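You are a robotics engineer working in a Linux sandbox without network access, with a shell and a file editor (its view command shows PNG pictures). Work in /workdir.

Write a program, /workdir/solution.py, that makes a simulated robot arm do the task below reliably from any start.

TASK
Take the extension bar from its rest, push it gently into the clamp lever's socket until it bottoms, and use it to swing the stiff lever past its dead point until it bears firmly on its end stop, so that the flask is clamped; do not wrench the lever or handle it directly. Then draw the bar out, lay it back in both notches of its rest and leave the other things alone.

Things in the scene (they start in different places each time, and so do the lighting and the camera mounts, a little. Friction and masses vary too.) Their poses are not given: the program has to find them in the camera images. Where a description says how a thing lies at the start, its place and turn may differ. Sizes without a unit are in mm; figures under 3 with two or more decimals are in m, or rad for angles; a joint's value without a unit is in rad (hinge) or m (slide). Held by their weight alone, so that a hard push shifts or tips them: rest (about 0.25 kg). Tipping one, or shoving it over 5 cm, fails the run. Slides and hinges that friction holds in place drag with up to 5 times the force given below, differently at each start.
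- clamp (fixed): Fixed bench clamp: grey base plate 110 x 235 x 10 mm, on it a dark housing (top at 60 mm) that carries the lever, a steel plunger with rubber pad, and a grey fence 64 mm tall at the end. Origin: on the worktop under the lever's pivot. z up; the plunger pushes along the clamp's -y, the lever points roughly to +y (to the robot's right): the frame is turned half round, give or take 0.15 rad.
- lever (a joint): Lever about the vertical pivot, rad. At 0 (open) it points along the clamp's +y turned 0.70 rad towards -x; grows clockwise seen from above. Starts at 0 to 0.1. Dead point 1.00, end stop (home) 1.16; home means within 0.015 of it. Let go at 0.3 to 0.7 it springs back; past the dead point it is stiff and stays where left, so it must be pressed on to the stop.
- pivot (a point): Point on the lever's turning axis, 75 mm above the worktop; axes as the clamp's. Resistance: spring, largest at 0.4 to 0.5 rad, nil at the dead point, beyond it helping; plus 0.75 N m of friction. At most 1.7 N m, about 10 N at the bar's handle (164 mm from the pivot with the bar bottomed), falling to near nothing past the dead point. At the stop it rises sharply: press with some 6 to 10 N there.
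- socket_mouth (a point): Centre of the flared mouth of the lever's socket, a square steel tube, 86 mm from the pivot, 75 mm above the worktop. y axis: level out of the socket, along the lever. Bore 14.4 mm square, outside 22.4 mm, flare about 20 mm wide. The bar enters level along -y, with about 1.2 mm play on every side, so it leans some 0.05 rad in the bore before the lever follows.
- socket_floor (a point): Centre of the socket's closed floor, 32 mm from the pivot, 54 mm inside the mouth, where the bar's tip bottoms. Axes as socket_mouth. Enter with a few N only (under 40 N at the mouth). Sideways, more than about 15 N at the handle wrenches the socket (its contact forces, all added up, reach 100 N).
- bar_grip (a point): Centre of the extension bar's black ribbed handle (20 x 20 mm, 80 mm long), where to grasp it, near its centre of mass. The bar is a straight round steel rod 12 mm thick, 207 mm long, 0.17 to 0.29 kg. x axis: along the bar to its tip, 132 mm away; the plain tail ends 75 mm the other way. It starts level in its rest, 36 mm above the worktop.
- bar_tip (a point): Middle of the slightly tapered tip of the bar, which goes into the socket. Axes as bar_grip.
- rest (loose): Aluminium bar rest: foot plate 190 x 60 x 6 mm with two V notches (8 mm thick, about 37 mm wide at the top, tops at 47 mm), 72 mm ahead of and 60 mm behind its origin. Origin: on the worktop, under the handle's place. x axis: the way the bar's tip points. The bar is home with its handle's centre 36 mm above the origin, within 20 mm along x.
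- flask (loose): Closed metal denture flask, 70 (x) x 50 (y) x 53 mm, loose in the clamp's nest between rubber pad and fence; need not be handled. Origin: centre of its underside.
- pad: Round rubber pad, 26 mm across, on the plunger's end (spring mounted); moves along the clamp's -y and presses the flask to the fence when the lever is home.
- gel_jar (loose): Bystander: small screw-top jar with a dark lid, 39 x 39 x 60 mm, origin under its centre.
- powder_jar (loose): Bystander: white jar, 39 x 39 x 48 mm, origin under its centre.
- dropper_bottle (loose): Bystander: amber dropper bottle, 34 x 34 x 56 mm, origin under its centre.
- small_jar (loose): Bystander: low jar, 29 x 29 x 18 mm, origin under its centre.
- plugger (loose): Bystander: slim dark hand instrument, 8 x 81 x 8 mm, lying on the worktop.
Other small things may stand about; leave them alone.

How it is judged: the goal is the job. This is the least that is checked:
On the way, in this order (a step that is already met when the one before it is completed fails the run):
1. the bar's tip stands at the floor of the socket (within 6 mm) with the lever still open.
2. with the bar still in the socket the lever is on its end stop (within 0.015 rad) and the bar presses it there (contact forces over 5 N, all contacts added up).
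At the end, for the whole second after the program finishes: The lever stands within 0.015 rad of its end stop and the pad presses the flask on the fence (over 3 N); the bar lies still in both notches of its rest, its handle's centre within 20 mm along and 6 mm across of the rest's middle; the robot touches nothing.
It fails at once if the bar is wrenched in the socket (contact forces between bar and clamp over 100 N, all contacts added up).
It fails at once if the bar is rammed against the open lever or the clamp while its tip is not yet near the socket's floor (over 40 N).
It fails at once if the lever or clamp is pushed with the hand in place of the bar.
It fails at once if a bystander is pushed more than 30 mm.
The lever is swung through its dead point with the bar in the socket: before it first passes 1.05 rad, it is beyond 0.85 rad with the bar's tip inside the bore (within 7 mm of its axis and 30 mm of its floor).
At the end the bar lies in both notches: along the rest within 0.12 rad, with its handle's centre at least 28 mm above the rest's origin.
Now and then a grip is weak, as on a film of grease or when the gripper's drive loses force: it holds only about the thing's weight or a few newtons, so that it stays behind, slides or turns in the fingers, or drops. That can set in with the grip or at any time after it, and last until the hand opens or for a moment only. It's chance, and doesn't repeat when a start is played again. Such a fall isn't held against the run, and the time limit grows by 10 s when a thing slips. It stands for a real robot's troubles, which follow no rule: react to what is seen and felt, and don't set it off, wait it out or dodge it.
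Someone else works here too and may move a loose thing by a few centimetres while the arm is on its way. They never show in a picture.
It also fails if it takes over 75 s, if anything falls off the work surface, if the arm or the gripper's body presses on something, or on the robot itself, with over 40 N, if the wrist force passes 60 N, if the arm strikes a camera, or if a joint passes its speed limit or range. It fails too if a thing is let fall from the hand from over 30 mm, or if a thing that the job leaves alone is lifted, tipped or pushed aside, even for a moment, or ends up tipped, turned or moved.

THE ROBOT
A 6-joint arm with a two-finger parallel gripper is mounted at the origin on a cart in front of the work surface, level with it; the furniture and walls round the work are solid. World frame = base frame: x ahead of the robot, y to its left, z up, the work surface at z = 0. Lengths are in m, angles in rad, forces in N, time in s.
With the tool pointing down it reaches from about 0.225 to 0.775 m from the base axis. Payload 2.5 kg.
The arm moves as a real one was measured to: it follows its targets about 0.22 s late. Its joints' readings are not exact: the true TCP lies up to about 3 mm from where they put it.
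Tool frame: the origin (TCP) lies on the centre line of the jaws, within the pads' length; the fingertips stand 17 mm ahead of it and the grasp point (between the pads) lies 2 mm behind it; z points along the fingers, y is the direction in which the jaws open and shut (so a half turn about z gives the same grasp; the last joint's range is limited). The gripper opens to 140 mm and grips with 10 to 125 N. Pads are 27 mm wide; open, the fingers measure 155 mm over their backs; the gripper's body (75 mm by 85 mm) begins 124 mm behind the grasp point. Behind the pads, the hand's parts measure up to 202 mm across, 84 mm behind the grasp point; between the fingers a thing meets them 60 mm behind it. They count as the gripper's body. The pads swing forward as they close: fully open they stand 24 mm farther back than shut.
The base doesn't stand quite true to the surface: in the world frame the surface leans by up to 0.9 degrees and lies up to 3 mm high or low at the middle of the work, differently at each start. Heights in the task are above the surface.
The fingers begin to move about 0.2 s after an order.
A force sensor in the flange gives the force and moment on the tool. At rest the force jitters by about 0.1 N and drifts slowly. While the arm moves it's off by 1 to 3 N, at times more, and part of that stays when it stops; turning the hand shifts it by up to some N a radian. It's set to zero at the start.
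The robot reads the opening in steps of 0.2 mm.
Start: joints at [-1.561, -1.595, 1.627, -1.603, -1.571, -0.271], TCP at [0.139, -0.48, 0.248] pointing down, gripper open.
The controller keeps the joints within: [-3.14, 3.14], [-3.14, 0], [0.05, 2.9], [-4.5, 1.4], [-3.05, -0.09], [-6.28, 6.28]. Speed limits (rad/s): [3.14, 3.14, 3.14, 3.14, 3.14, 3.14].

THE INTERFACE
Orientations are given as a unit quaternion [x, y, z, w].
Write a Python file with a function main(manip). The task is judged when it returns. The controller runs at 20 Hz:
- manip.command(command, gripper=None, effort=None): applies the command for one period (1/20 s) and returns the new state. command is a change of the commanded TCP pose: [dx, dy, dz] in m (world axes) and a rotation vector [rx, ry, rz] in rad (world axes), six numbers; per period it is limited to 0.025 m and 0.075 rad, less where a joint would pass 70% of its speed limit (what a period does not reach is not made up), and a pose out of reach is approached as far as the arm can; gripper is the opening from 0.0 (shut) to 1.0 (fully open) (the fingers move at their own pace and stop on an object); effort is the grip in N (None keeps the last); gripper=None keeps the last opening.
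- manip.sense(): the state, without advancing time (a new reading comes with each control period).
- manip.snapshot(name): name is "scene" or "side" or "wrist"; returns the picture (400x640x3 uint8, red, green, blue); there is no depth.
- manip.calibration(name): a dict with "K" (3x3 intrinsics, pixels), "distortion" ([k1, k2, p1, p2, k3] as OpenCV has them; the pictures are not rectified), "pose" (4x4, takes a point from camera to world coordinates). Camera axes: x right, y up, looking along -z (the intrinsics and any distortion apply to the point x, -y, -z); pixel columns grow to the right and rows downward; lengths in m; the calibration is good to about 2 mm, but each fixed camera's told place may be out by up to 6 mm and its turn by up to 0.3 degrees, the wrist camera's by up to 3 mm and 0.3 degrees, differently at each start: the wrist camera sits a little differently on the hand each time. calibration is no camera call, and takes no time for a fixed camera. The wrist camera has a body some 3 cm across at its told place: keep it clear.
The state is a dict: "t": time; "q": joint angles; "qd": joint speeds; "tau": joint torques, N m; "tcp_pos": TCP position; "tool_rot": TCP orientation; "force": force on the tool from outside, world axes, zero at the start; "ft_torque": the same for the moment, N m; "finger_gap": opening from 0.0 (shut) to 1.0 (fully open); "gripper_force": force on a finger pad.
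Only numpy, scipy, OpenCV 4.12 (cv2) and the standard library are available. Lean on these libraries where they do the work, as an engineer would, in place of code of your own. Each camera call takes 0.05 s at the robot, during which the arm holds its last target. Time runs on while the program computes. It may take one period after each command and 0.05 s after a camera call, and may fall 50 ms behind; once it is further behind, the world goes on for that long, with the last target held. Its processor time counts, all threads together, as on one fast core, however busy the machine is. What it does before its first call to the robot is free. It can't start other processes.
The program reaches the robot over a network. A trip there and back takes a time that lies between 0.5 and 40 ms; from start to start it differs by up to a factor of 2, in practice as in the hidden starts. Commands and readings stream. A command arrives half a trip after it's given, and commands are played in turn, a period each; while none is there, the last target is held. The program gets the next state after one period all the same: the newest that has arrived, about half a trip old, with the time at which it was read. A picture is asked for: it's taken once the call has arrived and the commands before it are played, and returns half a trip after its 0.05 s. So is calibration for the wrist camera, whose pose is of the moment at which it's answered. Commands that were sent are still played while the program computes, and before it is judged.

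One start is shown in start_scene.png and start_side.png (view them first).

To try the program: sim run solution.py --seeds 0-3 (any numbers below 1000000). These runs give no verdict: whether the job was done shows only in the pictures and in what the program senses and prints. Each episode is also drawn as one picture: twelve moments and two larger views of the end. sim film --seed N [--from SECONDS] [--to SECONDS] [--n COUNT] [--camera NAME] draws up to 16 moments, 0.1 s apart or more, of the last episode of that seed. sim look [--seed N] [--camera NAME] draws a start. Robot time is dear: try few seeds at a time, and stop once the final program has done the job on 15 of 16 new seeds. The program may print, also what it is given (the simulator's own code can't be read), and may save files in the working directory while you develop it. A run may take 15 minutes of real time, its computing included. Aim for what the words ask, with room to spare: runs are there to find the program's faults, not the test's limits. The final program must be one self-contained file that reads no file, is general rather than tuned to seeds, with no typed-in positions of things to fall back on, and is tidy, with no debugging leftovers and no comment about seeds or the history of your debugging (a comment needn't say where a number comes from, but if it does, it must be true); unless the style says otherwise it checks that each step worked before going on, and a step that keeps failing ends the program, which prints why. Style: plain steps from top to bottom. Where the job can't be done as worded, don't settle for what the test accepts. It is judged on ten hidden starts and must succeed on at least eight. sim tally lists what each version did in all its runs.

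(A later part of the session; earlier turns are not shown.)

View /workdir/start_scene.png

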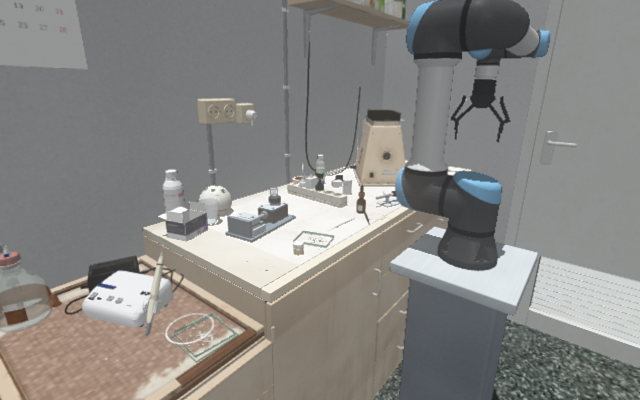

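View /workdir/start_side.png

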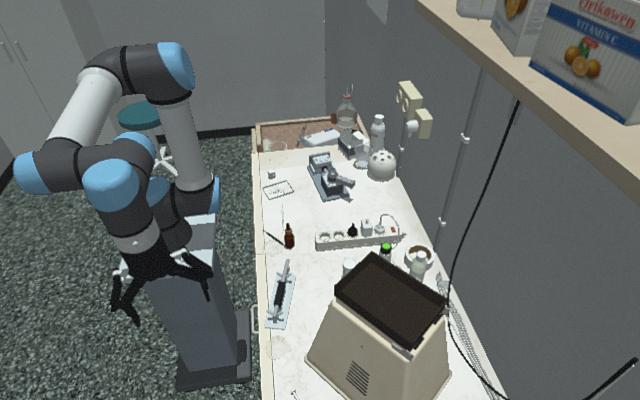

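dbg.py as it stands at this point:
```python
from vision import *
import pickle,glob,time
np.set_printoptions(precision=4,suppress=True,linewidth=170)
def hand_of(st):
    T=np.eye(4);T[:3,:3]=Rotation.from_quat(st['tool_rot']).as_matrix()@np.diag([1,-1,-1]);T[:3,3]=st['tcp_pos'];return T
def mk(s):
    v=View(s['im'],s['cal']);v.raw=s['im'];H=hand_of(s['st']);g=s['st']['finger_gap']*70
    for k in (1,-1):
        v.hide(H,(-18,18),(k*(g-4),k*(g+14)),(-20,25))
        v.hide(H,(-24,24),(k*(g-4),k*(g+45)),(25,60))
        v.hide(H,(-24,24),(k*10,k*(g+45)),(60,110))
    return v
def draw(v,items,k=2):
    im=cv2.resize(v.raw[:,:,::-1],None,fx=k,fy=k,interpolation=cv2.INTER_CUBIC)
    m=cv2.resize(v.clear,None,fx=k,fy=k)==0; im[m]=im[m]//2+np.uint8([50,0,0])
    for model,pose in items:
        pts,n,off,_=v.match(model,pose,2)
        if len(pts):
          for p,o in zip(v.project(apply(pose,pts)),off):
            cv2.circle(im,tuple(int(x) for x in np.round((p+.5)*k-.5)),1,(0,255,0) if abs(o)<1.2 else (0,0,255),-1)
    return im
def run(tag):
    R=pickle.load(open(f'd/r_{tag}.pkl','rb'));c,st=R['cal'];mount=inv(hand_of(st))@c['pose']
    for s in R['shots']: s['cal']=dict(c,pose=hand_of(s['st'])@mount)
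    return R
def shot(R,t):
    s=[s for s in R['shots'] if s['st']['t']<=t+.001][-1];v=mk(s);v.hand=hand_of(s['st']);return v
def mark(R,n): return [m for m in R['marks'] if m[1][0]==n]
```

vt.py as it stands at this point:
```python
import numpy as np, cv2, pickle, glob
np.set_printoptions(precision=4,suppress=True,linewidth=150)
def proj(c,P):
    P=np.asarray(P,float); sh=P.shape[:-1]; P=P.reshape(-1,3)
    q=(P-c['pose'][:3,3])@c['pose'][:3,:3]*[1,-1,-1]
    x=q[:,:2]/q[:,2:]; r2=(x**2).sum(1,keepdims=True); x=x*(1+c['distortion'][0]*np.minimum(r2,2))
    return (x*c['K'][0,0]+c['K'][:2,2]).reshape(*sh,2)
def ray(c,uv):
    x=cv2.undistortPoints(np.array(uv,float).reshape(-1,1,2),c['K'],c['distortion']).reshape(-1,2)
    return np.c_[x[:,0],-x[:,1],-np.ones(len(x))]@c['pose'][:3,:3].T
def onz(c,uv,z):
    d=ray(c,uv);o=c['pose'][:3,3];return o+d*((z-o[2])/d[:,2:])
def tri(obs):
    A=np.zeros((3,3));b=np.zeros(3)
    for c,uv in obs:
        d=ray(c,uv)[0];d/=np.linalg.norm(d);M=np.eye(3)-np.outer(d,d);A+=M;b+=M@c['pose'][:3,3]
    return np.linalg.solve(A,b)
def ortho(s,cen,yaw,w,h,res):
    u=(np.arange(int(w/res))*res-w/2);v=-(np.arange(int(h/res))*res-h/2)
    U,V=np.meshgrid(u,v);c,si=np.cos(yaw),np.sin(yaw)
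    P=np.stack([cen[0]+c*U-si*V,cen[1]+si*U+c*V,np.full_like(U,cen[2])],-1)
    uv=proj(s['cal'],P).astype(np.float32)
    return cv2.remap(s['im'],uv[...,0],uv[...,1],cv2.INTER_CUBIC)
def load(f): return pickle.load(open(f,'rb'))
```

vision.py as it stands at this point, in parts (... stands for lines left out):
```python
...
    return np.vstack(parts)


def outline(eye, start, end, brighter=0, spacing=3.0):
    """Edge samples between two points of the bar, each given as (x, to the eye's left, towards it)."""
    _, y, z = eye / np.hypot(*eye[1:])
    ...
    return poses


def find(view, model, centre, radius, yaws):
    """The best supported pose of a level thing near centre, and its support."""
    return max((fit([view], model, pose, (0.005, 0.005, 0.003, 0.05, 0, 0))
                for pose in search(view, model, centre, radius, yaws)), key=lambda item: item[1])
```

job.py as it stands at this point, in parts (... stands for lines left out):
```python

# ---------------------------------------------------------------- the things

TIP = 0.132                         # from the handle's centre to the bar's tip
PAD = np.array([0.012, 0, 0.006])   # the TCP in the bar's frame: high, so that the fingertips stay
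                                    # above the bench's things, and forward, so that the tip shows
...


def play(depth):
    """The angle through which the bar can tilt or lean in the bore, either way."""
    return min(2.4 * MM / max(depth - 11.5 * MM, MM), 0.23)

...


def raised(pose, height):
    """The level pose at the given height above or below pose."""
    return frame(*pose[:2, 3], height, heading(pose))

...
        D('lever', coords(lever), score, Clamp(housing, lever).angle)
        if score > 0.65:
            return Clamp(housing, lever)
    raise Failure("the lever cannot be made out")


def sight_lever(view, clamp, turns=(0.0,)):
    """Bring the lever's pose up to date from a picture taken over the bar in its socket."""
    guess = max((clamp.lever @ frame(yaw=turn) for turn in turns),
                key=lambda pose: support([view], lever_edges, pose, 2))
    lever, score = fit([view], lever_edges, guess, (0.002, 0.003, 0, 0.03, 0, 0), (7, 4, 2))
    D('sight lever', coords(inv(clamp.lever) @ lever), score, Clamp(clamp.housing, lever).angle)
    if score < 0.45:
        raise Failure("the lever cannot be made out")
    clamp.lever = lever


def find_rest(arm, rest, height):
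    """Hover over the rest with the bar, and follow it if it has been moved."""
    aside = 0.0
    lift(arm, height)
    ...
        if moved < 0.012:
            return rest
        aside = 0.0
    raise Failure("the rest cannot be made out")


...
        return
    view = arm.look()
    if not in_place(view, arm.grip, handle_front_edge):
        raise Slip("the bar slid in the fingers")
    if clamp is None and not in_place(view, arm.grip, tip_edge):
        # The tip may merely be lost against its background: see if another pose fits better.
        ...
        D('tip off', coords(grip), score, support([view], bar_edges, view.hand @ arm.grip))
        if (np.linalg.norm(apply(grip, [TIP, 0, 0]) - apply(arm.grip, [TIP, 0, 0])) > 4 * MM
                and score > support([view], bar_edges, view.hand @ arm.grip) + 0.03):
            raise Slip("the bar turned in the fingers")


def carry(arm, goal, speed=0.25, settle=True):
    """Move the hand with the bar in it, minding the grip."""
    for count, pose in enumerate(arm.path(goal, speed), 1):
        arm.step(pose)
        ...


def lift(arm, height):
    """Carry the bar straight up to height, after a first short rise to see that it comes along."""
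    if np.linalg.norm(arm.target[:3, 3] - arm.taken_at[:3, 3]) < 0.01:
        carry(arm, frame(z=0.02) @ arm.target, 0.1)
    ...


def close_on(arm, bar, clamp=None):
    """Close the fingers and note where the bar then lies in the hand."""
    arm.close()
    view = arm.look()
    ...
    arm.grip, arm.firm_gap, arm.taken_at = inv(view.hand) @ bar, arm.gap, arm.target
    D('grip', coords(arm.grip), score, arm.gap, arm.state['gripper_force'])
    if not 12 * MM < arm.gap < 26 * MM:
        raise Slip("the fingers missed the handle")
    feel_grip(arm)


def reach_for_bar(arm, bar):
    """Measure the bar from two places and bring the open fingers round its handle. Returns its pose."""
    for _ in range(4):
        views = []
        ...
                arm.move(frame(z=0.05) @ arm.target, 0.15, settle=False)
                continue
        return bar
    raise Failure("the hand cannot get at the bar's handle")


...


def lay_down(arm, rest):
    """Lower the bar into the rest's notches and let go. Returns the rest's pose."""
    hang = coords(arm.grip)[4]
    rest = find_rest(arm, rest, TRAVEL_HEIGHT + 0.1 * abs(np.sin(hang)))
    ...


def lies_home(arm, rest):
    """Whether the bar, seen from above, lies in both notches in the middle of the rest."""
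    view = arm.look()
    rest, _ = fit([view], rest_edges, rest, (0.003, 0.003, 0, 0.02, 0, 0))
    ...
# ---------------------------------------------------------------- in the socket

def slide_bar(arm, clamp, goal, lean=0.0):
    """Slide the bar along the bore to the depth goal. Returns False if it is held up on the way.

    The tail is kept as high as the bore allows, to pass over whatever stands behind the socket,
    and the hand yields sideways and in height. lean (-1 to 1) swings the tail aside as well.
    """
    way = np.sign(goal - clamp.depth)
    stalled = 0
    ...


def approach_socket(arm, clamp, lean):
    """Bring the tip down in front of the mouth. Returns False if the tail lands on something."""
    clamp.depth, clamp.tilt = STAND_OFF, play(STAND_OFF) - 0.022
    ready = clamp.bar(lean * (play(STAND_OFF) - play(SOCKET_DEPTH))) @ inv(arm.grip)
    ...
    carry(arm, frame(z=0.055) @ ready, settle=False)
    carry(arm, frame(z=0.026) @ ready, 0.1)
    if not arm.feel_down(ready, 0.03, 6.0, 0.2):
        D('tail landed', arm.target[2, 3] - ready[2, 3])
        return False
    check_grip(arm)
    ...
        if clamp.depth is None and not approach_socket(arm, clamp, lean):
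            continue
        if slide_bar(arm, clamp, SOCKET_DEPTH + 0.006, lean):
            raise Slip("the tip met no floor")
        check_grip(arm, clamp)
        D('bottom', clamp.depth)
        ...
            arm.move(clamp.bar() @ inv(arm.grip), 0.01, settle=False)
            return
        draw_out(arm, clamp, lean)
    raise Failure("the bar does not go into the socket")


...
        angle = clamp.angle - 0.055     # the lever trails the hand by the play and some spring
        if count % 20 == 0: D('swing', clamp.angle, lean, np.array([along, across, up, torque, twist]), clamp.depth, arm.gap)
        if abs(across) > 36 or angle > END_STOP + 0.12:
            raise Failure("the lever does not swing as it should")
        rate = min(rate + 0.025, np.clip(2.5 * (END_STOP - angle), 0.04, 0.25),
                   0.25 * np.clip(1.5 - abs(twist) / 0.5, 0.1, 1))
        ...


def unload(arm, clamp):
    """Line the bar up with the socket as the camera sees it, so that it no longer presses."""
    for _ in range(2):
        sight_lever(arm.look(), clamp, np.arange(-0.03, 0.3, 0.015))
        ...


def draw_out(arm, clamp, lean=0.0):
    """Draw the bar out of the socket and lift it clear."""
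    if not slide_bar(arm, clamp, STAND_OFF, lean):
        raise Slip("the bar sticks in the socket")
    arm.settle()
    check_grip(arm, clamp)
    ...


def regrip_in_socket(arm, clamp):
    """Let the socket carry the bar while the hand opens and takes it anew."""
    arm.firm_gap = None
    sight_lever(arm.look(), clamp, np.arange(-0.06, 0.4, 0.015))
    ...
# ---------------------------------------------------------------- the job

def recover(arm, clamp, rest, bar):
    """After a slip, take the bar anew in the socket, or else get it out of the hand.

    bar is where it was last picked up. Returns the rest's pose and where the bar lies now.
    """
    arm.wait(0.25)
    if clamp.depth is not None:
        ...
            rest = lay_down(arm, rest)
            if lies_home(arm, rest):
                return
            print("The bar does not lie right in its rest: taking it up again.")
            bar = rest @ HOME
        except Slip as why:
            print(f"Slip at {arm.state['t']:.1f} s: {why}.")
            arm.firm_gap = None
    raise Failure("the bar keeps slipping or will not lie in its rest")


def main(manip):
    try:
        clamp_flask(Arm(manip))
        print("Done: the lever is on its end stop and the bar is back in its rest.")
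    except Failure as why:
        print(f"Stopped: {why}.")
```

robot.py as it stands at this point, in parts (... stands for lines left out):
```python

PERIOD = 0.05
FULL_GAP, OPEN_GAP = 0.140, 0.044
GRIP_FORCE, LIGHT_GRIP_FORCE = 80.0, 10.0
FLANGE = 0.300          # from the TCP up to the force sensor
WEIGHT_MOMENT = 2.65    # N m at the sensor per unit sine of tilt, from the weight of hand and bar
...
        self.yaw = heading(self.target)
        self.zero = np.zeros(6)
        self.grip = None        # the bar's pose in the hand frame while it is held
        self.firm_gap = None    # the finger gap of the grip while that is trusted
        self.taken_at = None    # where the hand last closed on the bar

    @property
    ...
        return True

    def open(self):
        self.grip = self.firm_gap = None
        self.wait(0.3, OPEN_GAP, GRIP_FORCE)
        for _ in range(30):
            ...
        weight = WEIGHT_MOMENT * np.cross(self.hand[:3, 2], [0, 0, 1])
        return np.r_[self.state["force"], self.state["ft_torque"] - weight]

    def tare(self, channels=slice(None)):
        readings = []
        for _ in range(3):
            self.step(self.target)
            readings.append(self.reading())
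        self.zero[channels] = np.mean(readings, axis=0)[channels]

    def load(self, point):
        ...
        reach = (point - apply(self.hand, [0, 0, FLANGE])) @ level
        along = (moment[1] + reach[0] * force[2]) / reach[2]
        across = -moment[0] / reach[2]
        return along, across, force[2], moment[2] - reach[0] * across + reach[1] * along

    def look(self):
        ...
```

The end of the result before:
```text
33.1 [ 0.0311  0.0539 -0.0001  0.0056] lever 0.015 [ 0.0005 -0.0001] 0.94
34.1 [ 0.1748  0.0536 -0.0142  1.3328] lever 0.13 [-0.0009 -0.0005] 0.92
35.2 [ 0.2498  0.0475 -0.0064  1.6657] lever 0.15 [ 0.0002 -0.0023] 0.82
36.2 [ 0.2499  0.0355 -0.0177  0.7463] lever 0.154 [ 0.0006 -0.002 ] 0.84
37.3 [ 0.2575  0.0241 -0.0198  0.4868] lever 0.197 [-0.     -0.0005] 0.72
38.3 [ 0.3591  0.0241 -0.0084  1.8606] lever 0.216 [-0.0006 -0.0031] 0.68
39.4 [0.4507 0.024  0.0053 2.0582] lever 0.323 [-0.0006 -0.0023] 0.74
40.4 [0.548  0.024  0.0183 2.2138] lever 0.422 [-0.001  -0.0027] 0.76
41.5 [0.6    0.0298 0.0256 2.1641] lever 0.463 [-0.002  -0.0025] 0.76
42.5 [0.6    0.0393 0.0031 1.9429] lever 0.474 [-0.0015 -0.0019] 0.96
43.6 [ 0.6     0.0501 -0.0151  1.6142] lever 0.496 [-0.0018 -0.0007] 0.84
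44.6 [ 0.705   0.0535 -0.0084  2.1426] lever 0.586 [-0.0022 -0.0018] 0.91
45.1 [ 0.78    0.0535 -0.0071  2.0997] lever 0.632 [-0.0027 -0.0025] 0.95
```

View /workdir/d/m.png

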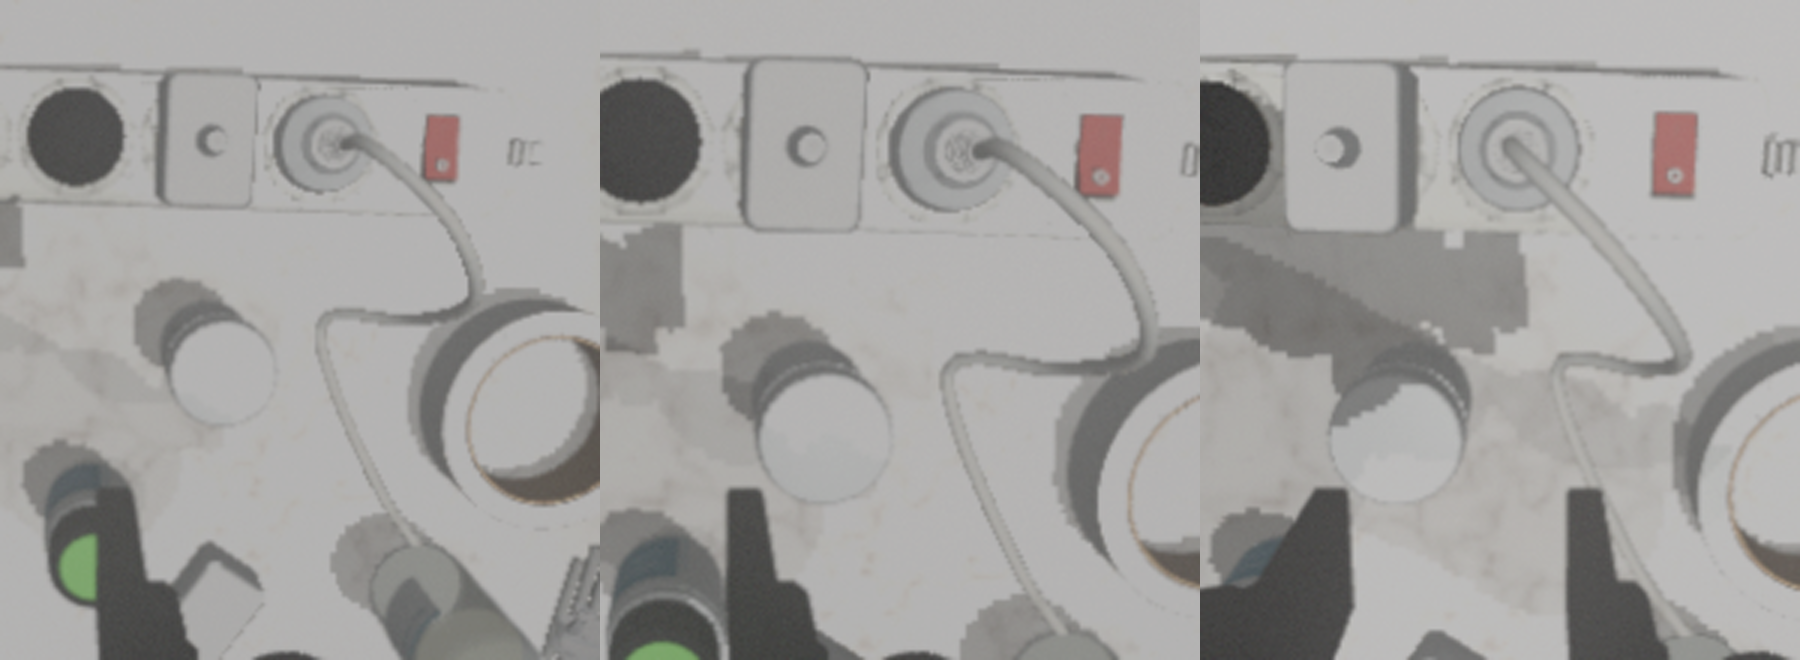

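```bash
cd /workdir; cat > t8.py <<'E'
from dbg import *
import vt
R=run(19393);S=R['shots'][1:4];U=(300,290,210)
def px(i,u,v): return (U[i]+(u-600*i)/3-1/3,60+v/3-1/3)
def T(*o): return vt.tri([(S[i]['cal'],px(i,u,v)) for i,u,v in o])
def Z(i,u,v,z): return vt.onz(S[i]['cal'],[px(i,u,v)],z)[0]
nub=T((0,215,141),(1,812,147),(2,1330,148));sw=T((0,442,148),(1,1100,155),(2,1675,154))
yaw=np.arctan2(*(sw-nub)[1::-1]);F=inv(frame(*nub[:2],0,yaw));print(nub,yaw)
P=dict(sw=sw,ad_r=T((1,864,146),(2,1400,147)),ad_l=T((1,752,144),(2,1286,146)),blk_r=T((0,124,137),(1,701,141),(2,1271,144)),grey=T((0,324,144),(1,951,150),(2,1519,149)),cab0=T((0,352,141),(1,985,149),(2,1512,148)),bend=T((0,472,303),(1,1146,352),(2,1686,355)))
for k,p in P.items(): print(k,apply(F,p)*1e3)
for k,a in dict(blk_l=(0,28,136,.05),blk_t=(0,76,88,.05),blk_b=(0,76,186,.05),blk_r=(0,124,137,.05),ad_t=(1,808,60,.082),ad_b=(1,805,231,.082),g_t=(2,1519,87,.052),g_b=(2,1519,211,.052),g_l=(2,1459,149,.052),sw1=(2,1654,112,.046),sw2=(2,1695,197,.046),c1=(2,1600,238,.13),c2=(1,1100,228,.13),c3=(0,445,213,.13)).items(): print(k,apply(F,Z(*a))*1e3)
E
python3 t8.py
```

```text
[ 0.6642 -0.1332  0.1064] -0.03049161642070945
sw [92.4882  0.     50.9397]
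ad_r [15.5706  0.3251 90.3464]
ad_l [-14.0258  -0.0747  92.8181]
blk_r [-27.3788  -0.32    51.9258]
grey [46.2596 -0.1581 56.1507]
cab0 [ 45.2674   1.245  102.0331]
bend [ 92.2708 -50.554  102.2618]
blk_l [-63.2266  -0.8022  50.    ]
blk_t [-45.8444  17.1511  50.    ]
blk_b [-44.7602 -18.7446  50.    ]
blk_r [-27.3936  -0.1166  50.    ]
ad_t [ 0.501  22.2946 82.    ]
ad_b [  1.9107 -23.067   82.    ]
g_t [45.7321 17.5334 52.    ]
g_b [ 46.6618 -18.4771  52.    ]
g_l [28.4692 -0.7872 52.    ]
sw1 [86.1231 11.7116 46.    ]
sw2 [ 99.8589 -13.0266  46.    ]
c1 [ 66.8843 -18.3471 130.    ]
c2 [ 66.7593 -15.6579 130.    ]
c3 [ 70.0545 -18.8846 130.    ]
```

```bash
cd /workdir; python3 - <<'E'
s=open('vision.py').read()
s=s.replace('''def outline(''','''def strip_edges(eye):
    """The power strip's black plug, adaptor, grey plug and switch. Origin under the adaptor."""
    def box(x0, x1, y, z, brighter):
        corners = [(x0, -y, z), (x1, -y, z), (x1, y, z), (x0, y, z), (x0, -y, z)]
        return [line(a, b, brighter, 4) for a, b in itertools.pairwise(corners)]

    plugs = [arc(17.8, 46, 0, 2 * np.pi, -1, 30), arc(17.8, 48, 0, 2 * np.pi, 0, 20)]
    plugs[0][:, 0] -= 45.5 * MM
    plugs[1][:, 0] += 46 * MM
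    return np.vstack(plugs + box(-14.8, 14.8, 22.3, 85, 0) + box(86, 99.5, 12, 45, -1))


def outline(''')
open('vision.py','w').write(s)
E
cat > job.py <<'E'


# ---------------------------------------------------------------- the things

TIP = 0.132                         # from the handle's centre to the bar's tip
PAD = np.array([0.012, 0, 0.006])   # the TCP in the bar's frame: high, so that the fingertips pass
                                    # over the jars, and forward, so that the camera sees the tip
HOME = frame(z=0.036)               # the bar in the rest's frame
FRONT_NOTCH, REAR_NOTCH = 0.072, -0.060
MOUTH, THROAT, SOCKET_DEPTH = 0.086, 0.078, 0.054
BORE_HEIGHT = 0.0757                # above the fitted lever model's origin
OPEN_HEADING, END_STOP = np.pi / 2 + 0.70, 1.16
PRESS_TORQUE = 1.3                  # about 8 N at the handle
STAND_OFF = -0.009                  # tip depth at which the bar is clear of the flare
HOLDS_ITSELF = 0.020                # tip depth from which the socket carries the bar alone
SHALLOW = 0.024                     # least tip depth at which the lever is swung
LOOK_HEIGHT, TRAVEL_HEIGHT = 0.28, 0.145
EMPTY_GAP = 0.008
ANY_HANG = np.arange(-0.6, 1.6, 0.1)    # pitches at which a slipped bar may hang in the fingers


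def dead_band(value, band):
    return value - np.clip(value, -band, band)


def level(pose):
    return frame(*coords(pose)[:4])


def raised(pose, height):
    """The level pose at the given height above or below pose."""
    return frame(*pose[:2, 3], height, heading(pose))


def play(depth):
    """The angle through which the bar can tilt or lean in the bore, either way."""
    return min(2.4 * MM / max(depth - 11.5 * MM, MM), 0.23)


def free_play(depth):
    return play(depth) - 0.022


def bar_in_socket(lever, depth, lean=0.0, tilt=None):
    """The bar's pose with its tip at depth, by default with the tail as high as the bore allows.

    lean (-1 to 1) is the share of the free play by which the tail is swung anticlockwise.
    """
    tilt = free_play(depth) if tilt is None else tilt
    middle = min(depth - 3.5 * MM, (depth + 4.5 * MM) / 2)
    return (lever @ frame(MOUTH - middle, 0, BORE_HEIGHT - 2 * MM * tilt, np.pi + lean * free_play(depth), tilt)
            @ frame(depth - middle - TIP))


def strip_posts():
    """What on the power strip stands higher than the bar's tail: (x, y, top) of upright posts."""
    adaptor = [(x, y, 86) for x in np.linspace(-17, 17, 8) for y in np.linspace(-26, 26, 11)]
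    plug = [(46 + radius * np.cos(a), radius * np.sin(a), top)
            for radius, top in ((11, 76), (7, 88), (4, 131)) for a in np.arange(0, 6.2, 0.5)]
    cable = [(x + side, y + side, 131) for side in (-3, 3) for x, y in np.linspace((48, -2), (90, -38), 12)]
    return MM * np.array(adaptor + plug + cable)


class Clamp:
    """What is known of the clamp, of what stands behind it, and of the bar's place in its socket."""

    def __init__(self, housing, lever, posts):
        self.housing, self.lever, self.posts = housing, lever, posts
        self.depth = None   # of the bar's tip, from the mouth; None while the bar is elsewhere
        self.lean = self.tilt = 0.0
        self.shut = False

    @property
    def angle(self):
        return wrap(OPEN_HEADING - heading(inv(self.housing) @ self.lever))

    @property
    def bar(self):
        return bar_in_socket(self.lever, self.depth, self.lean, self.tilt)

    def point(self, radius):
        return apply(self.lever, [radius, 0, BORE_HEIGHT])

    def hide_in(self, view):
        view.hide(self.lever, (-30, 94), (-14, 14), (64, 90))
        return view

    def room(self, angle, depths, lean):
        """The least gap between the posts and the rod, handle or fingertips at these depths."""
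        least = 0.05
        lever = self.lever @ frame(yaw=self.angle - angle)
        for depth in depths:
            x, y, z = apply(inv(bar_in_socket(lever, depth, lean)), self.posts).T / MM
            for back, front, width, below in ((-75, 132, 6, 6), (-40, 40, 10.5, 10.5), (-2, 26, 22, 11)):
                gaps = np.max([back - x, x - front, np.abs(y) - width, -below - z], axis=0)
                least = gaps.min(initial=least / MM) * MM
        return least


# ---------------------------------------------------------------- finding things

def search_bench(arm, model, height, spots, yaws):
    """Look down from one spot (x, y, hand's heading) after another. Returns the pose, or None."""
    for x, y, yaw in spots:
        arm.move(frame(x, y, LOOK_HEIGHT, yaw))
        view = arm.look()
        pose, score = find(view, model, (*view.eye[:2], height), 0.17, yaws)
        D('search', model.__name__, coords(pose), score)
        if score > 0.7:
            return pose
    return None


def find_bar(arm, spots, height, yaws):
    bar = search_bench(arm, bar_edges, height, spots, yaws)
    if bar is None:
        raise Failure("the bar is nowhere to be seen")
    return bar


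def find_fallen_bar(arm, near):
    """Search the bench round the pose near for the bar, however it lies."""
    arm.move(raised(arm.target, max(arm.target[2, 3], TRAVEL_HEIGHT)), settle=False)
    x, y = np.clip(near[0, 3], 0.36, 0.64), max(near[1, 3] - 0.07, -0.34)
    spots = [(x, y, np.pi / 2), (x, y + 0.13, np.pi / 2), (min(x, 0.5), max(y - 0.13, -0.36), np.pi / 2),
             (0.36, -0.15, 0.0), (0.56, -0.05, 0.0)]
    return find_bar(arm, spots, 0.02, np.arange(0, 2 * np.pi, 0.06))


def survey_clamp(arm):
    """Find the power strip and the clamp, then measure the clamp from both sides of its lever."""
    strip = search_bench(arm, strip_edges, 0.0, [(0.62, -0.21, np.pi / 2)], np.arange(-0.5, 0.5, 0.06))
    housing = search_bench(arm, housing_edges, 0.0, [(0.54, y, np.pi / 2) for y in (0.11, 0.0, 0.22)],
                           np.pi + np.arange(-0.9, 0.9, 0.06))
    if housing is None:
        raise Failure("the clamp is nowhere to be seen")
    for _ in range(2):
        views = []
        for side in (0.038, -0.072):
            arm.move(housing @ frame(yaw=OPEN_HEADING - 0.05) @ frame(0.117, side, 0.125, np.pi))
            views.append(arm.look())
        housing, _ = fit(views, housing_edges, housing, (0.005, 0.005, 0.01, 0.05, 0, 0))
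        lever, score = best(fit(views, lever_edges, housing @ frame(yaw=OPEN_HEADING - angle),
                                (0.002, 0.002, 0.003, 0.05, 0, 0)) for angle in (0.0, 0.05, 0.1))
        D('lever', coords(lever), score, Clamp(housing, lever, 0).angle)
        if score > 0.65:
            posts = np.empty((0, 3)) if strip is None else apply(raised(strip, lever[2, 3]), strip_posts())
            return Clamp(housing, lever, posts)
    raise Failure("the lever cannot be made out")


def sight_lever(view, clamp, turns):
    """Bring the lever's pose up to date from a picture taken over the bar in its socket."""
    guess = max((clamp.lever @ frame(yaw=turn) for turn in turns),
                key=lambda pose: support([view], lever_edges, pose, 2))
    lever, score = fit([view], lever_edges, guess, (0.002, 0.003, 0, 0.03, 0, 0), (7, 4, 2))
    D('sight lever', coords(inv(clamp.lever) @ lever), score, Clamp(clamp.housing, lever, 0).angle)
    if score < 0.35:
        raise Failure("the lever cannot be made out")
    clamp.lever = lever


def look_past_bar(arm):
    view = arm.look()
    view.hide(view.hand @ arm.grip, (-80, 134), (-8, 8), (-6, 6))
    return view


def find_rest(arm, rest):
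    """Hover over the rest with the bar, and follow it if it has been moved."""
    height = TRAVEL_HEIGHT + 0.1 * abs(arm.grip[2, 0])
    lift(arm, height)
    aside = 0.0
    for _ in range(5):
        carry(arm, rest @ frame(0, aside, height))
        view = look_past_bar(arm)
        seen, score = best([
            fit([view], rest_edges, rest, (0.005, 0.005, 0.003, 0.05, 0, 0)),
            find(view, rest_edges, rest[:3, 3], 0.07, heading(rest) + np.arange(-0.6, 0.6, 0.04))])
        D('rest', coords(inv(rest) @ seen), score)
        if score < 0.6:
            aside = 0.05 if aside <= 0 else -0.02
            continue
        moved = np.linalg.norm(seen[:2, 3] - rest[:2, 3])
        rest, _ = fit([view], rest_edges, raised(seen, rest[2, 3]), (0.005, 0.005, 0, 0.05, 0, 0))
        if moved < 0.012:
            return rest
        aside = 0.0
    raise Failure("the rest cannot be made out")


# ---------------------------------------------------------------- holding the bar

def turned_in_fingers(grip, pitch, slide=0.0):
    pivot = frame(z=-PAD[2])
    return pivot @ frame(pitch=pitch) @ frame(slide) @ inv(pivot) @ grip


def locate_in_hand(view, grip, pitches):
    """The bar's pose in the hand, allowing that it has slid, or turned by one of the pitches."""
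    guesses = [view.hand @ turned_in_fingers(grip, pitch, slide)
               for pitch in pitches for slide in np.arange(-0.024, 0.041, 0.004)]
    guesses.sort(key=lambda pose: -support([view], bar_edges, pose, 1.5))
    spread = (0.003, 0.0005, 0.001, 0.003, 0.05, 0) if len(pitches) > 1 else (0.003, 0, 0, 0, 0, 0)
    pose, score = best(fit([view], bar_edges, guess, spread, (4, 2)) for guess in guesses[:3])
    return inv(view.hand) @ pose, score


def shows(view, model, pose):
    """Whether the picture has this small part where pose puts it (or cannot tell)."""
    offsets = view.match(model, pose, 4)[2]
    return len(offsets) == 0 or np.mean(np.abs(offsets) < 2.5) > 0.5


def feel_grip(arm):
    if arm.gap < EMPTY_GAP:
        raise Slip("the bar is gone from the fingers")
    if arm.firm and arm.state["gripper_force"] < 0.4 * GRIP_FORCE:
        raise Slip(f"the grip fell to {arm.state['gripper_force']:.0f} N")


def check_grip(arm, in_socket=False):
    """Raise Slip if the grip is felt to give way or the bar is seen to have moved in the hand."""
    feel_grip(arm)
    if not arm.firm:
        return
    view = arm.look()
    bar = view.hand @ arm.grip
    if not shows(view, handle_front_edge, bar):
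        raise Slip("the bar slid in the fingers")
    if not in_socket and not shows(view, tip_edge, bar):
        # The tip may merely be lost against its background: see whether another pose fits better.
        grip, score = locate_in_hand(view, arm.grip, np.arange(-0.12, 0.31, 0.06))
        D('tip off', coords(grip), score, support([view], bar_edges, bar))
        shift = np.linalg.norm(apply(grip, [TIP, 0, 0]) - apply(arm.grip, [TIP, 0, 0]))
        if shift > 4 * MM and score > support([view], bar_edges, bar) + 0.03:
            raise Slip("the bar turned in the fingers")


def carry(arm, goal, speed=0.25, settle=True):
    """Move the hand with the bar in it, minding the grip."""
    for count, pose in enumerate(arm.path(goal, speed), 1):
        arm.step(pose)
        feel_grip(arm)
        if count % 14 == 0:
            check_grip(arm)
    if settle:
        arm.settle()
        check_grip(arm)


def lift(arm, height):
    """Carry the bar straight up to height, after a first short rise to see that it comes along."""
    if np.linalg.norm(arm.target[:3, 3] - arm.taken_at[:3, 3]) < 0.01:
        carry(arm, frame(z=0.02) @ arm.target, 0.1)
    if arm.target[2, 3] < height - 0.01:
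        carry(arm, frame(z=height - arm.target[2, 3]) @ arm.target, 0.2, settle=False)


def close_on(arm, bar, clamp=None):
    """Close the fingers and note where the bar then lies in the hand."""
    arm.close()
    view = arm.look()
    bar, score = fit([clamp.hide_in(view) if clamp else view], bar_edges, bar, (0.003, 0.003, 0, 0.01, 0, 0))
    arm.grip, arm.firm, arm.taken_at = inv(view.hand) @ bar, True, arm.target
    D('grip', coords(arm.grip), score, arm.gap, arm.state['gripper_force'])
    feel_grip(arm)
    if not 12 * MM < arm.gap < 26 * MM:
        raise Slip("the fingers missed the handle")


def reach_for_bar(arm, bar):
    """Measure the bar from two places and bring the open fingers round its handle. Returns its pose."""
    for _ in range(5):
        views = []
        for aside in (0.07, 0.0):
            arm.move(raised(bar, max(bar[2, 3], 0.05) + 0.06) @ frame(0, aside))
            views.append(arm.look())
        flat = fit(views, bar_edges, level(bar), (0.005, 0.005, 0.02, 0.05, 0, 0), (8, 5, 3, 2))
        seen, score = best([(flat[0], flat[1] + 0.15)] + [
            fit(views, bar_edges, level(bar) @ frame(pitch=pitch), (0.005, 0.005, 0.02, 0.05, 0.1, 0), (8, 5, 3, 2))
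            for pitch in (-0.2, 0.0, 0.2) if flat[1] < 0.85])
        D('bar', coords(seen), score, flat[1])
        if support(views, bar_edges, seen) < 0.65 or not shows(views[1], handle_front_edge, seen):
            seen, score = find(views[1], bar_edges, bar[:3, 3], 0.08, heading(bar) + np.arange(-0.7, 0.7, 0.04))
            D('bar again', coords(seen), score)
            bar = seen if score > 0.6 else find_fallen_bar(arm, bar)
            continue
        bar = seen
        on_worktop = bar[2, 3] < 0.022
        grasp = bar @ frame(*PAD) @ frame(z=3 * MM * on_worktop)
        arm.move(grasp @ frame(z=0.034), 0.15)
        seen, score = fit([arm.look()], bar_edges, bar, (0.003, 0.003, 0, 0.02, 0, 0))
        D('bar near', coords(inv(bar) @ seen), score)
        if score < 0.55 or np.linalg.norm(seen[:3, 3] - bar[:3, 3]) > 2.5 * MM:
            continue
        if arm.feel_down(grasp, 0.05, 6.0, 0.4):
            return bar
        D('touched', arm.target[2, 3] - grasp[2, 3])
        if arm.target[2, 3] - grasp[2, 3] < 5 * MM:
            arm.move(frame(z=3 * MM) @ arm.target, 0.05)
            return bar
        arm.move(frame(z=0.05) @ arm.target, 0.15, settle=False)
    raise Failure("the hand cannot get at the bar's handle")


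def lay_down(arm, rest):
    """Lower the bar into the rest's notches and let go. Returns the rest's pose."""
    for _ in range(3):
        rest = find_rest(arm, rest)
        if not arm.firm:
            arm.grip, score = locate_in_hand(arm.look(), turned_in_fingers(arm.grip, -coords(arm.grip)[4]), ANY_HANG)
            D('in hand', coords(arm.grip), score)
        # A bar that hangs in the fingers is rolled level over the notch below it, lightly gripped.
        hang = coords(arm.grip)[4]
        grip = turned_in_fingers(arm.grip, -hang)
        span = (FRONT_NOTCH if hang > 0 else REAR_NOTCH) + grip[0, 3]
        path = []
        for angle in np.linspace(hang, 0, int(abs(hang) / 0.25) + 2):
            reach = max(span, TIP + grip[0, 3] - 0.022 / np.sin(angle)) if angle > 0 else span
            path.append(frame(span - reach * np.cos(angle), 0, reach * np.sin(angle)) @ inv(grip))
        carry(arm, rest @ HOME @ frame(z=0.025) @ path[0], 0.15)
        seen, score = fit([look_past_bar(arm)], rest_edges, rest, (0.003, 0.003, 0, 0.02, 0, 0))
        D('rest near', coords(inv(rest) @ seen), score)
        if score > 0.45 and np.linalg.norm(seen[:3, 3] - rest[:3, 3]) < 4 * MM:
            rest = seen
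            break
    else:
        raise Failure("the rest is not where it was just seen")
    if abs(hang) > 0.04:
        arm.wait(0.3, 0.0, LIGHT_GRIP_FORCE)
        for pose in path[:-1]:
            arm.move(rest @ HOME @ pose, 0.05, settle=False)
    ok = arm.feel_down(rest @ HOME @ path[-1], 0.03, 9.0, 1.2)
    D('laid', ok, arm.reading())
    arm.open()
    arm.move(raised(arm.target, rest[2, 3] + 0.105), 0.15)
    return rest


def lies_home(arm, rest):
    """Whether the bar, seen from above, lies in both notches in the middle of the rest."""
    view = arm.look()
    rest, _ = fit([view], rest_edges, rest, (0.003, 0.003, 0, 0.02, 0, 0))
    bar, score = find(view, bar_edges, (rest @ HOME)[:3, 3], 0.03, heading(rest) + np.arange(-0.2, 0.21, 0.04))
    offset = coords(inv(rest @ HOME) @ bar)
    D('home', offset, score)
    return score > 0.6 and np.all(np.abs(offset[:4]) < (0.012, 0.004, 0.008, 0.06))


# ---------------------------------------------------------------- in the socket

def slide_bar(arm, clamp, goal):
    """Slide the bar along the bore to the depth goal. Returns False if it is held up on the way.

    The tail is kept as high as the bore allows, to pass over whatever stands behind the socket,
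    and the hand yields sideways and in height.
    """
    way = np.sign(goal - clamp.depth)
    before = arm.load(clamp.point(THROAT)) * [1, 1, 0, 0]
    allowed = 3.5 + min(abs(before[1]), 4.0)    # a lever that leans on the bar adds friction
    stalled = 0
    for count in range(1, 400):
        along, across, up, _ = arm.load(clamp.point(THROAT)) - before
        strain = -way * along / allowed
        stalled = stalled + 1 if strain > 1 else 0
        near_floor = way > 0 and clamp.depth > SOCKET_DEPTH - 4 * MM
        if count % 10 == 0: D('slide', clamp.depth, clamp.tilt, np.array([along, across, up]), clamp.lever[2, 3])
        if stalled > (2 if near_floor else 40):
            return False
        if way * (goal - clamp.depth) <= 0:
            return True
        speed = 0.025 if way < 0 else 0.005 if near_floor else 0.013 if clamp.depth < 0.022 else 0.018
        if free_play(clamp.depth) - clamp.tilt < 0.03:
            clamp.depth += way * speed * PERIOD * np.clip(1.1 - 0.7 * strain, -0.2, 1)
        clamp.tilt += np.clip(free_play(clamp.depth) - clamp.tilt, -0.03, 0.02)
        give = 0.35 * MM * PERIOD * np.array([-dead_band(across, 0.5), dead_band(up, 1.0)])
        clamp.lever = clamp.lever @ frame(0, *give)
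        arm.step(clamp.bar @ inv(arm.grip))
        if clamp.depth > HOLDS_ITSELF + 0.008:
            feel_grip(arm)
            if count % 8 == 0:
                check_grip(arm, in_socket=True)
    return False


def approach_socket(arm, clamp, lean):
    """Bring the tip down in front of the mouth. Returns False if the tail lands on something."""
    ready = bar_in_socket(clamp.lever, STAND_OFF, lean) @ inv(arm.grip)
    lift(arm, TRAVEL_HEIGHT)
    carry(arm, frame(z=0.055) @ ready, settle=False)
    carry(arm, frame(z=0.026) @ ready, 0.1)
    if not arm.feel_down(ready, 0.03, 6.0, 0.2):
        D('tail landed', arm.target[2, 3] - ready[2, 3])
        return False
    arm.tare()
    check_grip(arm)
    clamp.depth, clamp.lean, clamp.tilt = STAND_OFF, lean, free_play(STAND_OFF)
    return True


def push_to_floor(arm, clamp):
    """Push the bar in until its tip is felt to bottom. Returns False if it is held up before."""
    if slide_bar(arm, clamp, SOCKET_DEPTH + 0.007):
        raise Slip("the tip met no floor")
    check_grip(arm, in_socket=True)
    D('bottom', clamp.depth)
    if clamp.depth < SOCKET_DEPTH - 3 * MM:
        return False
    clamp.depth -= 1.5 * MM
    arm.move(clamp.bar @ inv(arm.grip), 0.01, settle=False)
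    return True


def insert_bar(arm, clamp):
    """Bottom the bar in the socket, leaning it the way that leaves its tail the most room."""
    depths = np.arange(STAND_OFF, SOCKET_DEPTH, 0.003)
    leans = sorted(np.linspace(-1, 1, 9),
                   key=lambda lean: abs(lean) * MM - min(clamp.room(clamp.angle, depths, lean), 5 * MM))
    D('leans', [(float(l), round(clamp.room(clamp.angle, depths, l) * 1e3, 1)) for l in leans])
    for lean in (leans[0], 1.0, -1.0):
        if clamp.depth is None and not approach_socket(arm, clamp, lean):
            continue
        if push_to_floor(arm, clamp):
            return
        missed_mouth = clamp.depth < 0.012
        draw_out(arm, clamp)
        if missed_mouth:
            raise Slip("the tip misses the mouth, so the bar is askew in the fingers")
    raise Failure("the bar does not go into the socket")


def turn_lever(arm, clamp, goal):
    """Swing the lever to the angle goal. If that is the end stop, press it on to the stop."""
    # From here clamp.lever points at the hand, which is turned by skew and runs ahead by trail.
    engaged = clamp.depth - 11.5 * MM
    trail = 0.075 + play(clamp.depth) / 3.5
    lean = clamp.lean * free_play(clamp.depth)
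    clamp.lever, clamp.lean, skew = clamp.lever @ frame(yaw=0.62 * lean), 0.0, 0.38 * lean
    shallow = engaged < 0.03
    arm.wait(PERIOD, 0.0, FULL_GRIP_FORCE if shallow else GRIP_FORCE)
    rate, least = 0.0, np.inf
    for count in range(1, 500):
        along, across, up, torque = arm.load(clamp.point(0))
        # Skewing the hand so that the push acts close to the throat spares the socket.
        twist = arm.load(clamp.point(THROAT + 0.9 * (engaged - 0.009)))[3]
        angle = clamp.angle - trail
        if count % 10 == 0: D('swing', angle, skew, np.array([along, across, up, torque, twist]), clamp.depth, arm.gap)
        if abs(across) > 36 or twist > 0.9 or angle > END_STOP + 0.1:
            arm.step(arm.hand)
            raise Failure("the lever does not swing as it should")
        rate = min(rate + 0.025, np.clip(2.5 * (goal - angle), 0.04, 0.25),
                   0.25 * np.clip(1.5 - abs(twist) / (11 * engaged), 0.1, 1))
        if goal < END_STOP:
            if angle >= goal:
                break
        elif angle > END_STOP - 0.07:
            least = min(least, torque)
            shortfall = max(PRESS_TORQUE, least + 0.45) - torque
            if shortfall < 0:
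                break
            rate = min(rate, 0.045 * (shortfall + 0.15))
        skew += 0.13 * PERIOD * dead_band(twist, 0.03)
        give = 0.35 * MM * PERIOD * np.array([0 if shallow else -dead_band(along, 2.0), 0, dead_band(up, 1.5)])
        clamp.lever = clamp.lever @ frame(*give, yaw=-rate * PERIOD)
        arm.step(frame(*(coords(clamp.bar @ inv(arm.grip)) + [0, 0, 0, skew, 0, 0])))
        feel_grip(arm)
        if count % 20 == 0 and not shallow:
            check_grip(arm, in_socket=True)
    else:
        raise Failure("the lever never got there")
    arm.wait(0.3)
    D('turned', clamp.angle - trail, arm.load(clamp.point(0))[3])


def unload(arm, clamp, lean=0.0):
    """Line the bar up with the socket as the camera sees it, so that it no longer presses."""
    clamp.lean = lean
    for turns in (np.arange(0, 0.3, 0.015), [0.0]):
        sight_lever(arm.look(), clamp, turns)
        clamp.depth = MOUTH - apply(inv(clamp.lever) @ arm.hand @ arm.grip, [TIP, 0, 0])[0]
        arm.move(clamp.bar @ inv(arm.grip), 0.04)
    arm.wait(PERIOD, 0.0, GRIP_FORCE)
    D('unloaded', clamp.depth, arm.load(clamp.point(0)))


def plan_detour(clamp):
    """None if the tail can swing freely. Otherwise how to draw it back and lift it over the posts:
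    the lever's angle and the lean for drawing back, the depth, and the angle for bottoming again.
    """
    angles = np.arange(clamp.angle, END_STOP, 0.01)
    blocked = [a for a in angles if clamp.room(a, [SOCKET_DEPTH], -1.6) < 2 * MM]
    if not blocked:
        return None
    depths = np.arange(SHALLOW, SOCKET_DEPTH + MM, 0.003)
    end = next((a for a in angles if a > blocked[-1] and clamp.room(a, depths, 0) > 4 * MM), None)
    if end is None:
        raise Failure("the power strip leaves the bar no room to swing")

    def room(start, lean, depth):
        return min([clamp.room(start, depths[depths >= depth], lean)]
                   + [clamp.room(a, [depth], -1) for a in np.arange(start, end, 0.03)])

    starts = [angles[0]] + [a for a in angles[1:] if blocked[0] - 0.06 < a < blocked[0]]
    start, lean, depth = max(itertools.product(starts, (0, -0.5, -1), depths[:3]),
                             key=lambda way: min(room(*way), 3 * MM) + 0.02 * way[2] - MM * (way[0] > angles[0]))
    D('detour', clamp.angle, blocked[0], blocked[-1], start, lean, depth, end, room(start, lean, depth))
    return start, lean, depth, end + 0.04


def swing_lever(arm, clamp):
    """Swing the lever over its dead point and press it on its end stop."""
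    detour = plan_detour(clamp)
    if detour:
        start, lean, depth, end = detour
        if start > clamp.angle + 0.005:
            turn_lever(arm, clamp, start)
        unload(arm, clamp, lean)
        if not slide_bar(arm, clamp, depth) and clamp.depth > depth + 3 * MM:
            raise Failure("the bar cannot be drawn back to pass the power strip")
        turn_lever(arm, clamp, end)
        unload(arm, clamp)
        if not push_to_floor(arm, clamp):
            raise Failure("the bar does not bottom again")
    turn_lever(arm, clamp, END_STOP)
    unload(arm, clamp)
    if abs(clamp.angle - END_STOP) > 0.05:
        raise Failure(f"the lever stands at {clamp.angle:.2f} rad, not on its end stop")
    clamp.shut = True


def draw_out(arm, clamp):
    """Draw the bar out of the socket and lift it clear."""
    if not slide_bar(arm, clamp, STAND_OFF):
        raise Slip("the bar sticks in the socket")
    arm.settle()
    check_grip(arm, in_socket=True)
    clamp.depth = None
    carry(arm, frame(z=0.055) @ arm.target, 0.15, settle=False)


def regrip_in_socket(arm, clamp):
    """Let the socket carry the bar while the hand opens and takes it anew."""
    sight_lever(arm.look(), clamp, np.arange(-0.06, 0.4, 0.015))
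    clamp.lean, clamp.tilt = 0.0, 0.008 - play(clamp.depth)
    arm.feel_down(clamp.bar @ inv(arm.grip), 0.03, 8.0, np.inf)
    arm.open()
    for _ in range(2):
        view = arm.look()
        sight_lever(view, clamp, np.arange(-0.1, 0.3, 0.015))
        clamp.hide_in(view)
        clamp.depth, clamp.lean = max(
            itertools.product(np.arange(0.016, 0.057, 0.001), (0, -0.7, 0.7, -1.4, 1.4)),
            key=lambda at: support([view], handle_edges, bar_in_socket(clamp.lever, *at, -play(at[0])), 1.5))
        clamp.tilt = -play(clamp.depth)
        D('regrip', clamp.depth, clamp.lean, support([view], handle_edges, clamp.bar, 1.5))
        grasp = clamp.bar @ frame(*PAD)
        far = np.linalg.norm(grasp[:3, 3] - arm.target[:3, 3]) > 0.01
        arm.move(grasp, 0.06)
        if not far:
            break
    close_on(arm, clamp.bar, clamp)
    clamp.lean = np.clip(clamp.lean, -0.5, 0.5)


# ---------------------------------------------------------------- the job

def recover(arm, clamp, rest, bar):
    """After a slip, take the bar anew in the socket, or else get it out of the hand.

    bar is where it was last picked up. Returns the rest's pose and where the bar lies now.
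    """
    arm.wait(0.25)
    if clamp.depth is not None:
        if arm.gap > EMPTY_GAP:
            grip, _ = locate_in_hand(clamp.hide_in(arm.look()), arm.grip, [0.0])
            D('slid', coords(inv(arm.grip) @ grip))
            clamp.depth += (inv(arm.grip) @ grip)[0, 3]
            arm.grip = grip
        if clamp.depth > HOLDS_ITSELF:
            regrip_in_socket(arm, clamp)
            return rest, bar
        arm.move(arm.target @ frame(STAND_OFF - clamp.depth), 0.03)
        clamp.depth = None
    if np.linalg.norm(arm.target[:3, 3] - arm.taken_at[:3, 3]) < 0.06 and not clamp.taken_there(arm):
        if arm.gap > EMPTY_GAP:
            arm.feel_down(arm.taken_at, 0.04, 8.0, 1.0)
        arm.open()
        arm.move(raised(arm.target, bar[2, 3] + 0.075), 0.15, settle=False)
        return rest, bar
    if arm.gap > EMPTY_GAP:
        arm.grip, score = locate_in_hand(arm.look(), turned_in_fingers(arm.grip, -coords(arm.grip)[4]), ANY_HANG)
        D('in hand', coords(arm.grip), score)
        rest = lay_down(arm, rest)
        return rest, rest @ HOME
    near = arm.hand
    arm.open()
    return rest, find_fallen_bar(arm, near)


def clamp_flask(arm):
    arm.step(arm.target, OPEN_GAP)
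    bar = find_bar(arm, [(0.345, y, 0.0) for y in (-0.31, -0.15)], HOME[2, 3], np.pi / 2 + np.arange(-0.9, 0.9, 0.05))
    clamp = survey_clamp(arm)
    arm.move(raised(arm.target, 0.17), settle=False)
    arm.move(raised(bar, 0.17) @ frame(0.05, 0.07), settle=False)
    rest = None
    # After a slip the loop takes up the job where it was broken off.
    for _ in range(8):
        try:
            if arm.grip is not None and not arm.firm:
                rest, bar = recover(arm, clamp, rest, bar)
                if clamp.shut and arm.grip is None and lies_home(arm, rest):
                    return
            if arm.grip is None:
                bar = reach_for_bar(arm, bar)
                if rest is None:
                    rest = level(bar) @ inv(HOME)
                close_on(arm, bar)
            if not clamp.shut:
                insert_bar(arm, clamp)
                swing_lever(arm, clamp)
            if clamp.depth is not None:
                draw_out(arm, clamp)
            rest = lay_down(arm, rest)
            if lies_home(arm, rest):
                return
            print("The bar does not lie right in its rest: taking it up again.")
            bar = rest @ HOME
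        except Slip as why:
            print(f"Slip at {arm.state['t']:.1f} s: {why}.")
            arm.firm = False
    raise Failure("the bar keeps slipping or will not lie in its rest")


def main(manip):
    try:
        clamp_flask(Arm(manip))
        print("Done: the lever is on its end stop and the bar is back in its rest.")
    except Failure as why:
        print(f"Stopped: {why}.")
E
python3 - <<'E'
s=open('job.py').read()
s=s.replace(" and not clamp.taken_there(arm)","")
s=s.replace("arm.grip, arm.firm, arm.taken_at = inv(view.hand) @ bar, True, arm.target","arm.grip, arm.firm = inv(view.hand) @ bar, True\n    if clamp is None:\n        arm.taken_at = arm.target")
open('job.py','w').write(s)
s=open('robot.py').read()
s=s.replace("GRIP_FORCE, LIGHT_GRIP_FORCE = 80.0, 10.0","LIGHT_GRIP_FORCE, GRIP_FORCE, FULL_GRIP_FORCE = 10.0, 80.0, 125.0")
s=s.replace("self.firm_gap = None    # the finger gap of the grip while that is trusted","self.firm = False       # whether that grip is trusted")
s=s.replace("self.grip = self.firm_gap = None","self.grip, self.firm = None, False").replace("where the hand last closed on the bar","the hand's pose when it last picked the bar up")
s=s.replace("""    def tare(self, channels=slice(None)):""","    def tare(self):").replace("self.zero[channels] = np.mean(readings, axis=0)[channels]","self.zero = np.mean(readings, axis=0)")
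s=s.replace("return along, across, force[2], moment[2] - reach[0] * across + reach[1] * along","return np.array([along, across, force[2], moment[2] - reach[0] * across + reach[1] * along])")
open('robot.py','w').write(s)
s=open('vision.py').read()
s=s.replace('''def find(view''','''def best(fits):
    return max(fits, key=lambda pose_and_support: pose_and_support[1])


def find(view''').replace('''    return max((fit([view], model, pose, (0.005, 0.005, 0.003, 0.05, 0, 0))
                for pose in search(view, model, centre, radius, yaws)), key=lambda item: item[1])''','''    return best(fit([view], model, pose, (0.005, 0.005, 0.003, 0.05, 0, 0))
                for pose in search(view, model, centre, radius, yaws))''')
open('vision.py','w').write(s)
E
cat > t9.py <<'E'
import time
exec(open('head.py').read()+open('vision.py').read()+open('robot.py').read()+open('job.py').read())
def D(*a): print(*[round(float(x),4) if isinstance(x,float) else x for x in a])
for n,(x,y,h,a) in {17:(.5903,.1013,-.7872,.0583),21:(.5972,.108,-1.1378,.0746),20:(.5996,.1215,-1.153,.0548),15:(.5732,.1196,-1.0959,.0413),7:(.5673,.1387,-1.2691,.0615),2:(.587,.0881,-1.394,.028),14:(.5334,.0998,-1.174,.037),19:(.5523,.1251,-.821,.027),99:(.6,.09,-.9,.05)}.items():
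    l=frame(x,y,0,h);c=Clamp(l@frame(yaw=a-OPEN_HEADING),l,apply(frame(.664,-.134,0,-.03),strip_posts()));t=time.process_time()
    depths = np.arange(STAND_OFF, SOCKET_DEPTH, 0.003)
    print(n,[round(float(c.room(c.angle,depths,k))*1e3,1) for k in np.linspace(-1,1,9)]);plan_detour(c);print(round(time.process_time()-t,2))
E
python3 t9.py
```

```text
17 [24.7, 27.0, 32.7, 40.6, 49.5, 50.0, 50.0, 50.0, 50.0]
detour 0.0583 0.3583 0.5883 0.3083 0 0.024 0.6683 0.0034
0.34
21 [-3.8, -1.6, 0.3, -0.9, -5.6, -5.7, -0.7, 3.3, 5.3]
detour 0.0746 0.0746 0.2846 0.0746 0 0.024 0.3646 0.0016
0.12
20 [-1.3, 0.3, 2.8, -3.9, -5.9, -1.7, 5.2, 10.4, 11.6]
detour 0.0548 0.1148 0.2548 0.0548 0 0.027 0.3348 0.003
0.23
15 [-3.2, -3.1, -2.2, -1.8, -4.9, -5.1, 2.8, 8.1, 10.2]
detour 0.0413 0.1313 0.1813 0.0413 0 0.03 0.2713 0.0018
0.21
7 [8.8, 7.2, 4.8, 2.0, 0.7, 0.7, 0.7, 0.9, 2.7]
0.05
2 [15.5, 14.2, 10.4, 5.1, 2.2, 0.4, 0.1, -2.0, -4.5]
0.05
14 [16.5, 14.3, 12.0, 8.8, 5.5, 4.0, 0.8, 0.0, -1.7]
0.06
19 [10.0, 18.5, 26.9, 30.6, 40.9, 48.3, 50.0, 50.0, 50.0]
0.05
99 [-2.8, 5.2, 13.1, 17.4, 21.2, 28.8, 36.1, 38.3, 40.0]
detour 0.05 0.19 0.51 0.18 0 0.024 0.59 -0.0013
0.34
```

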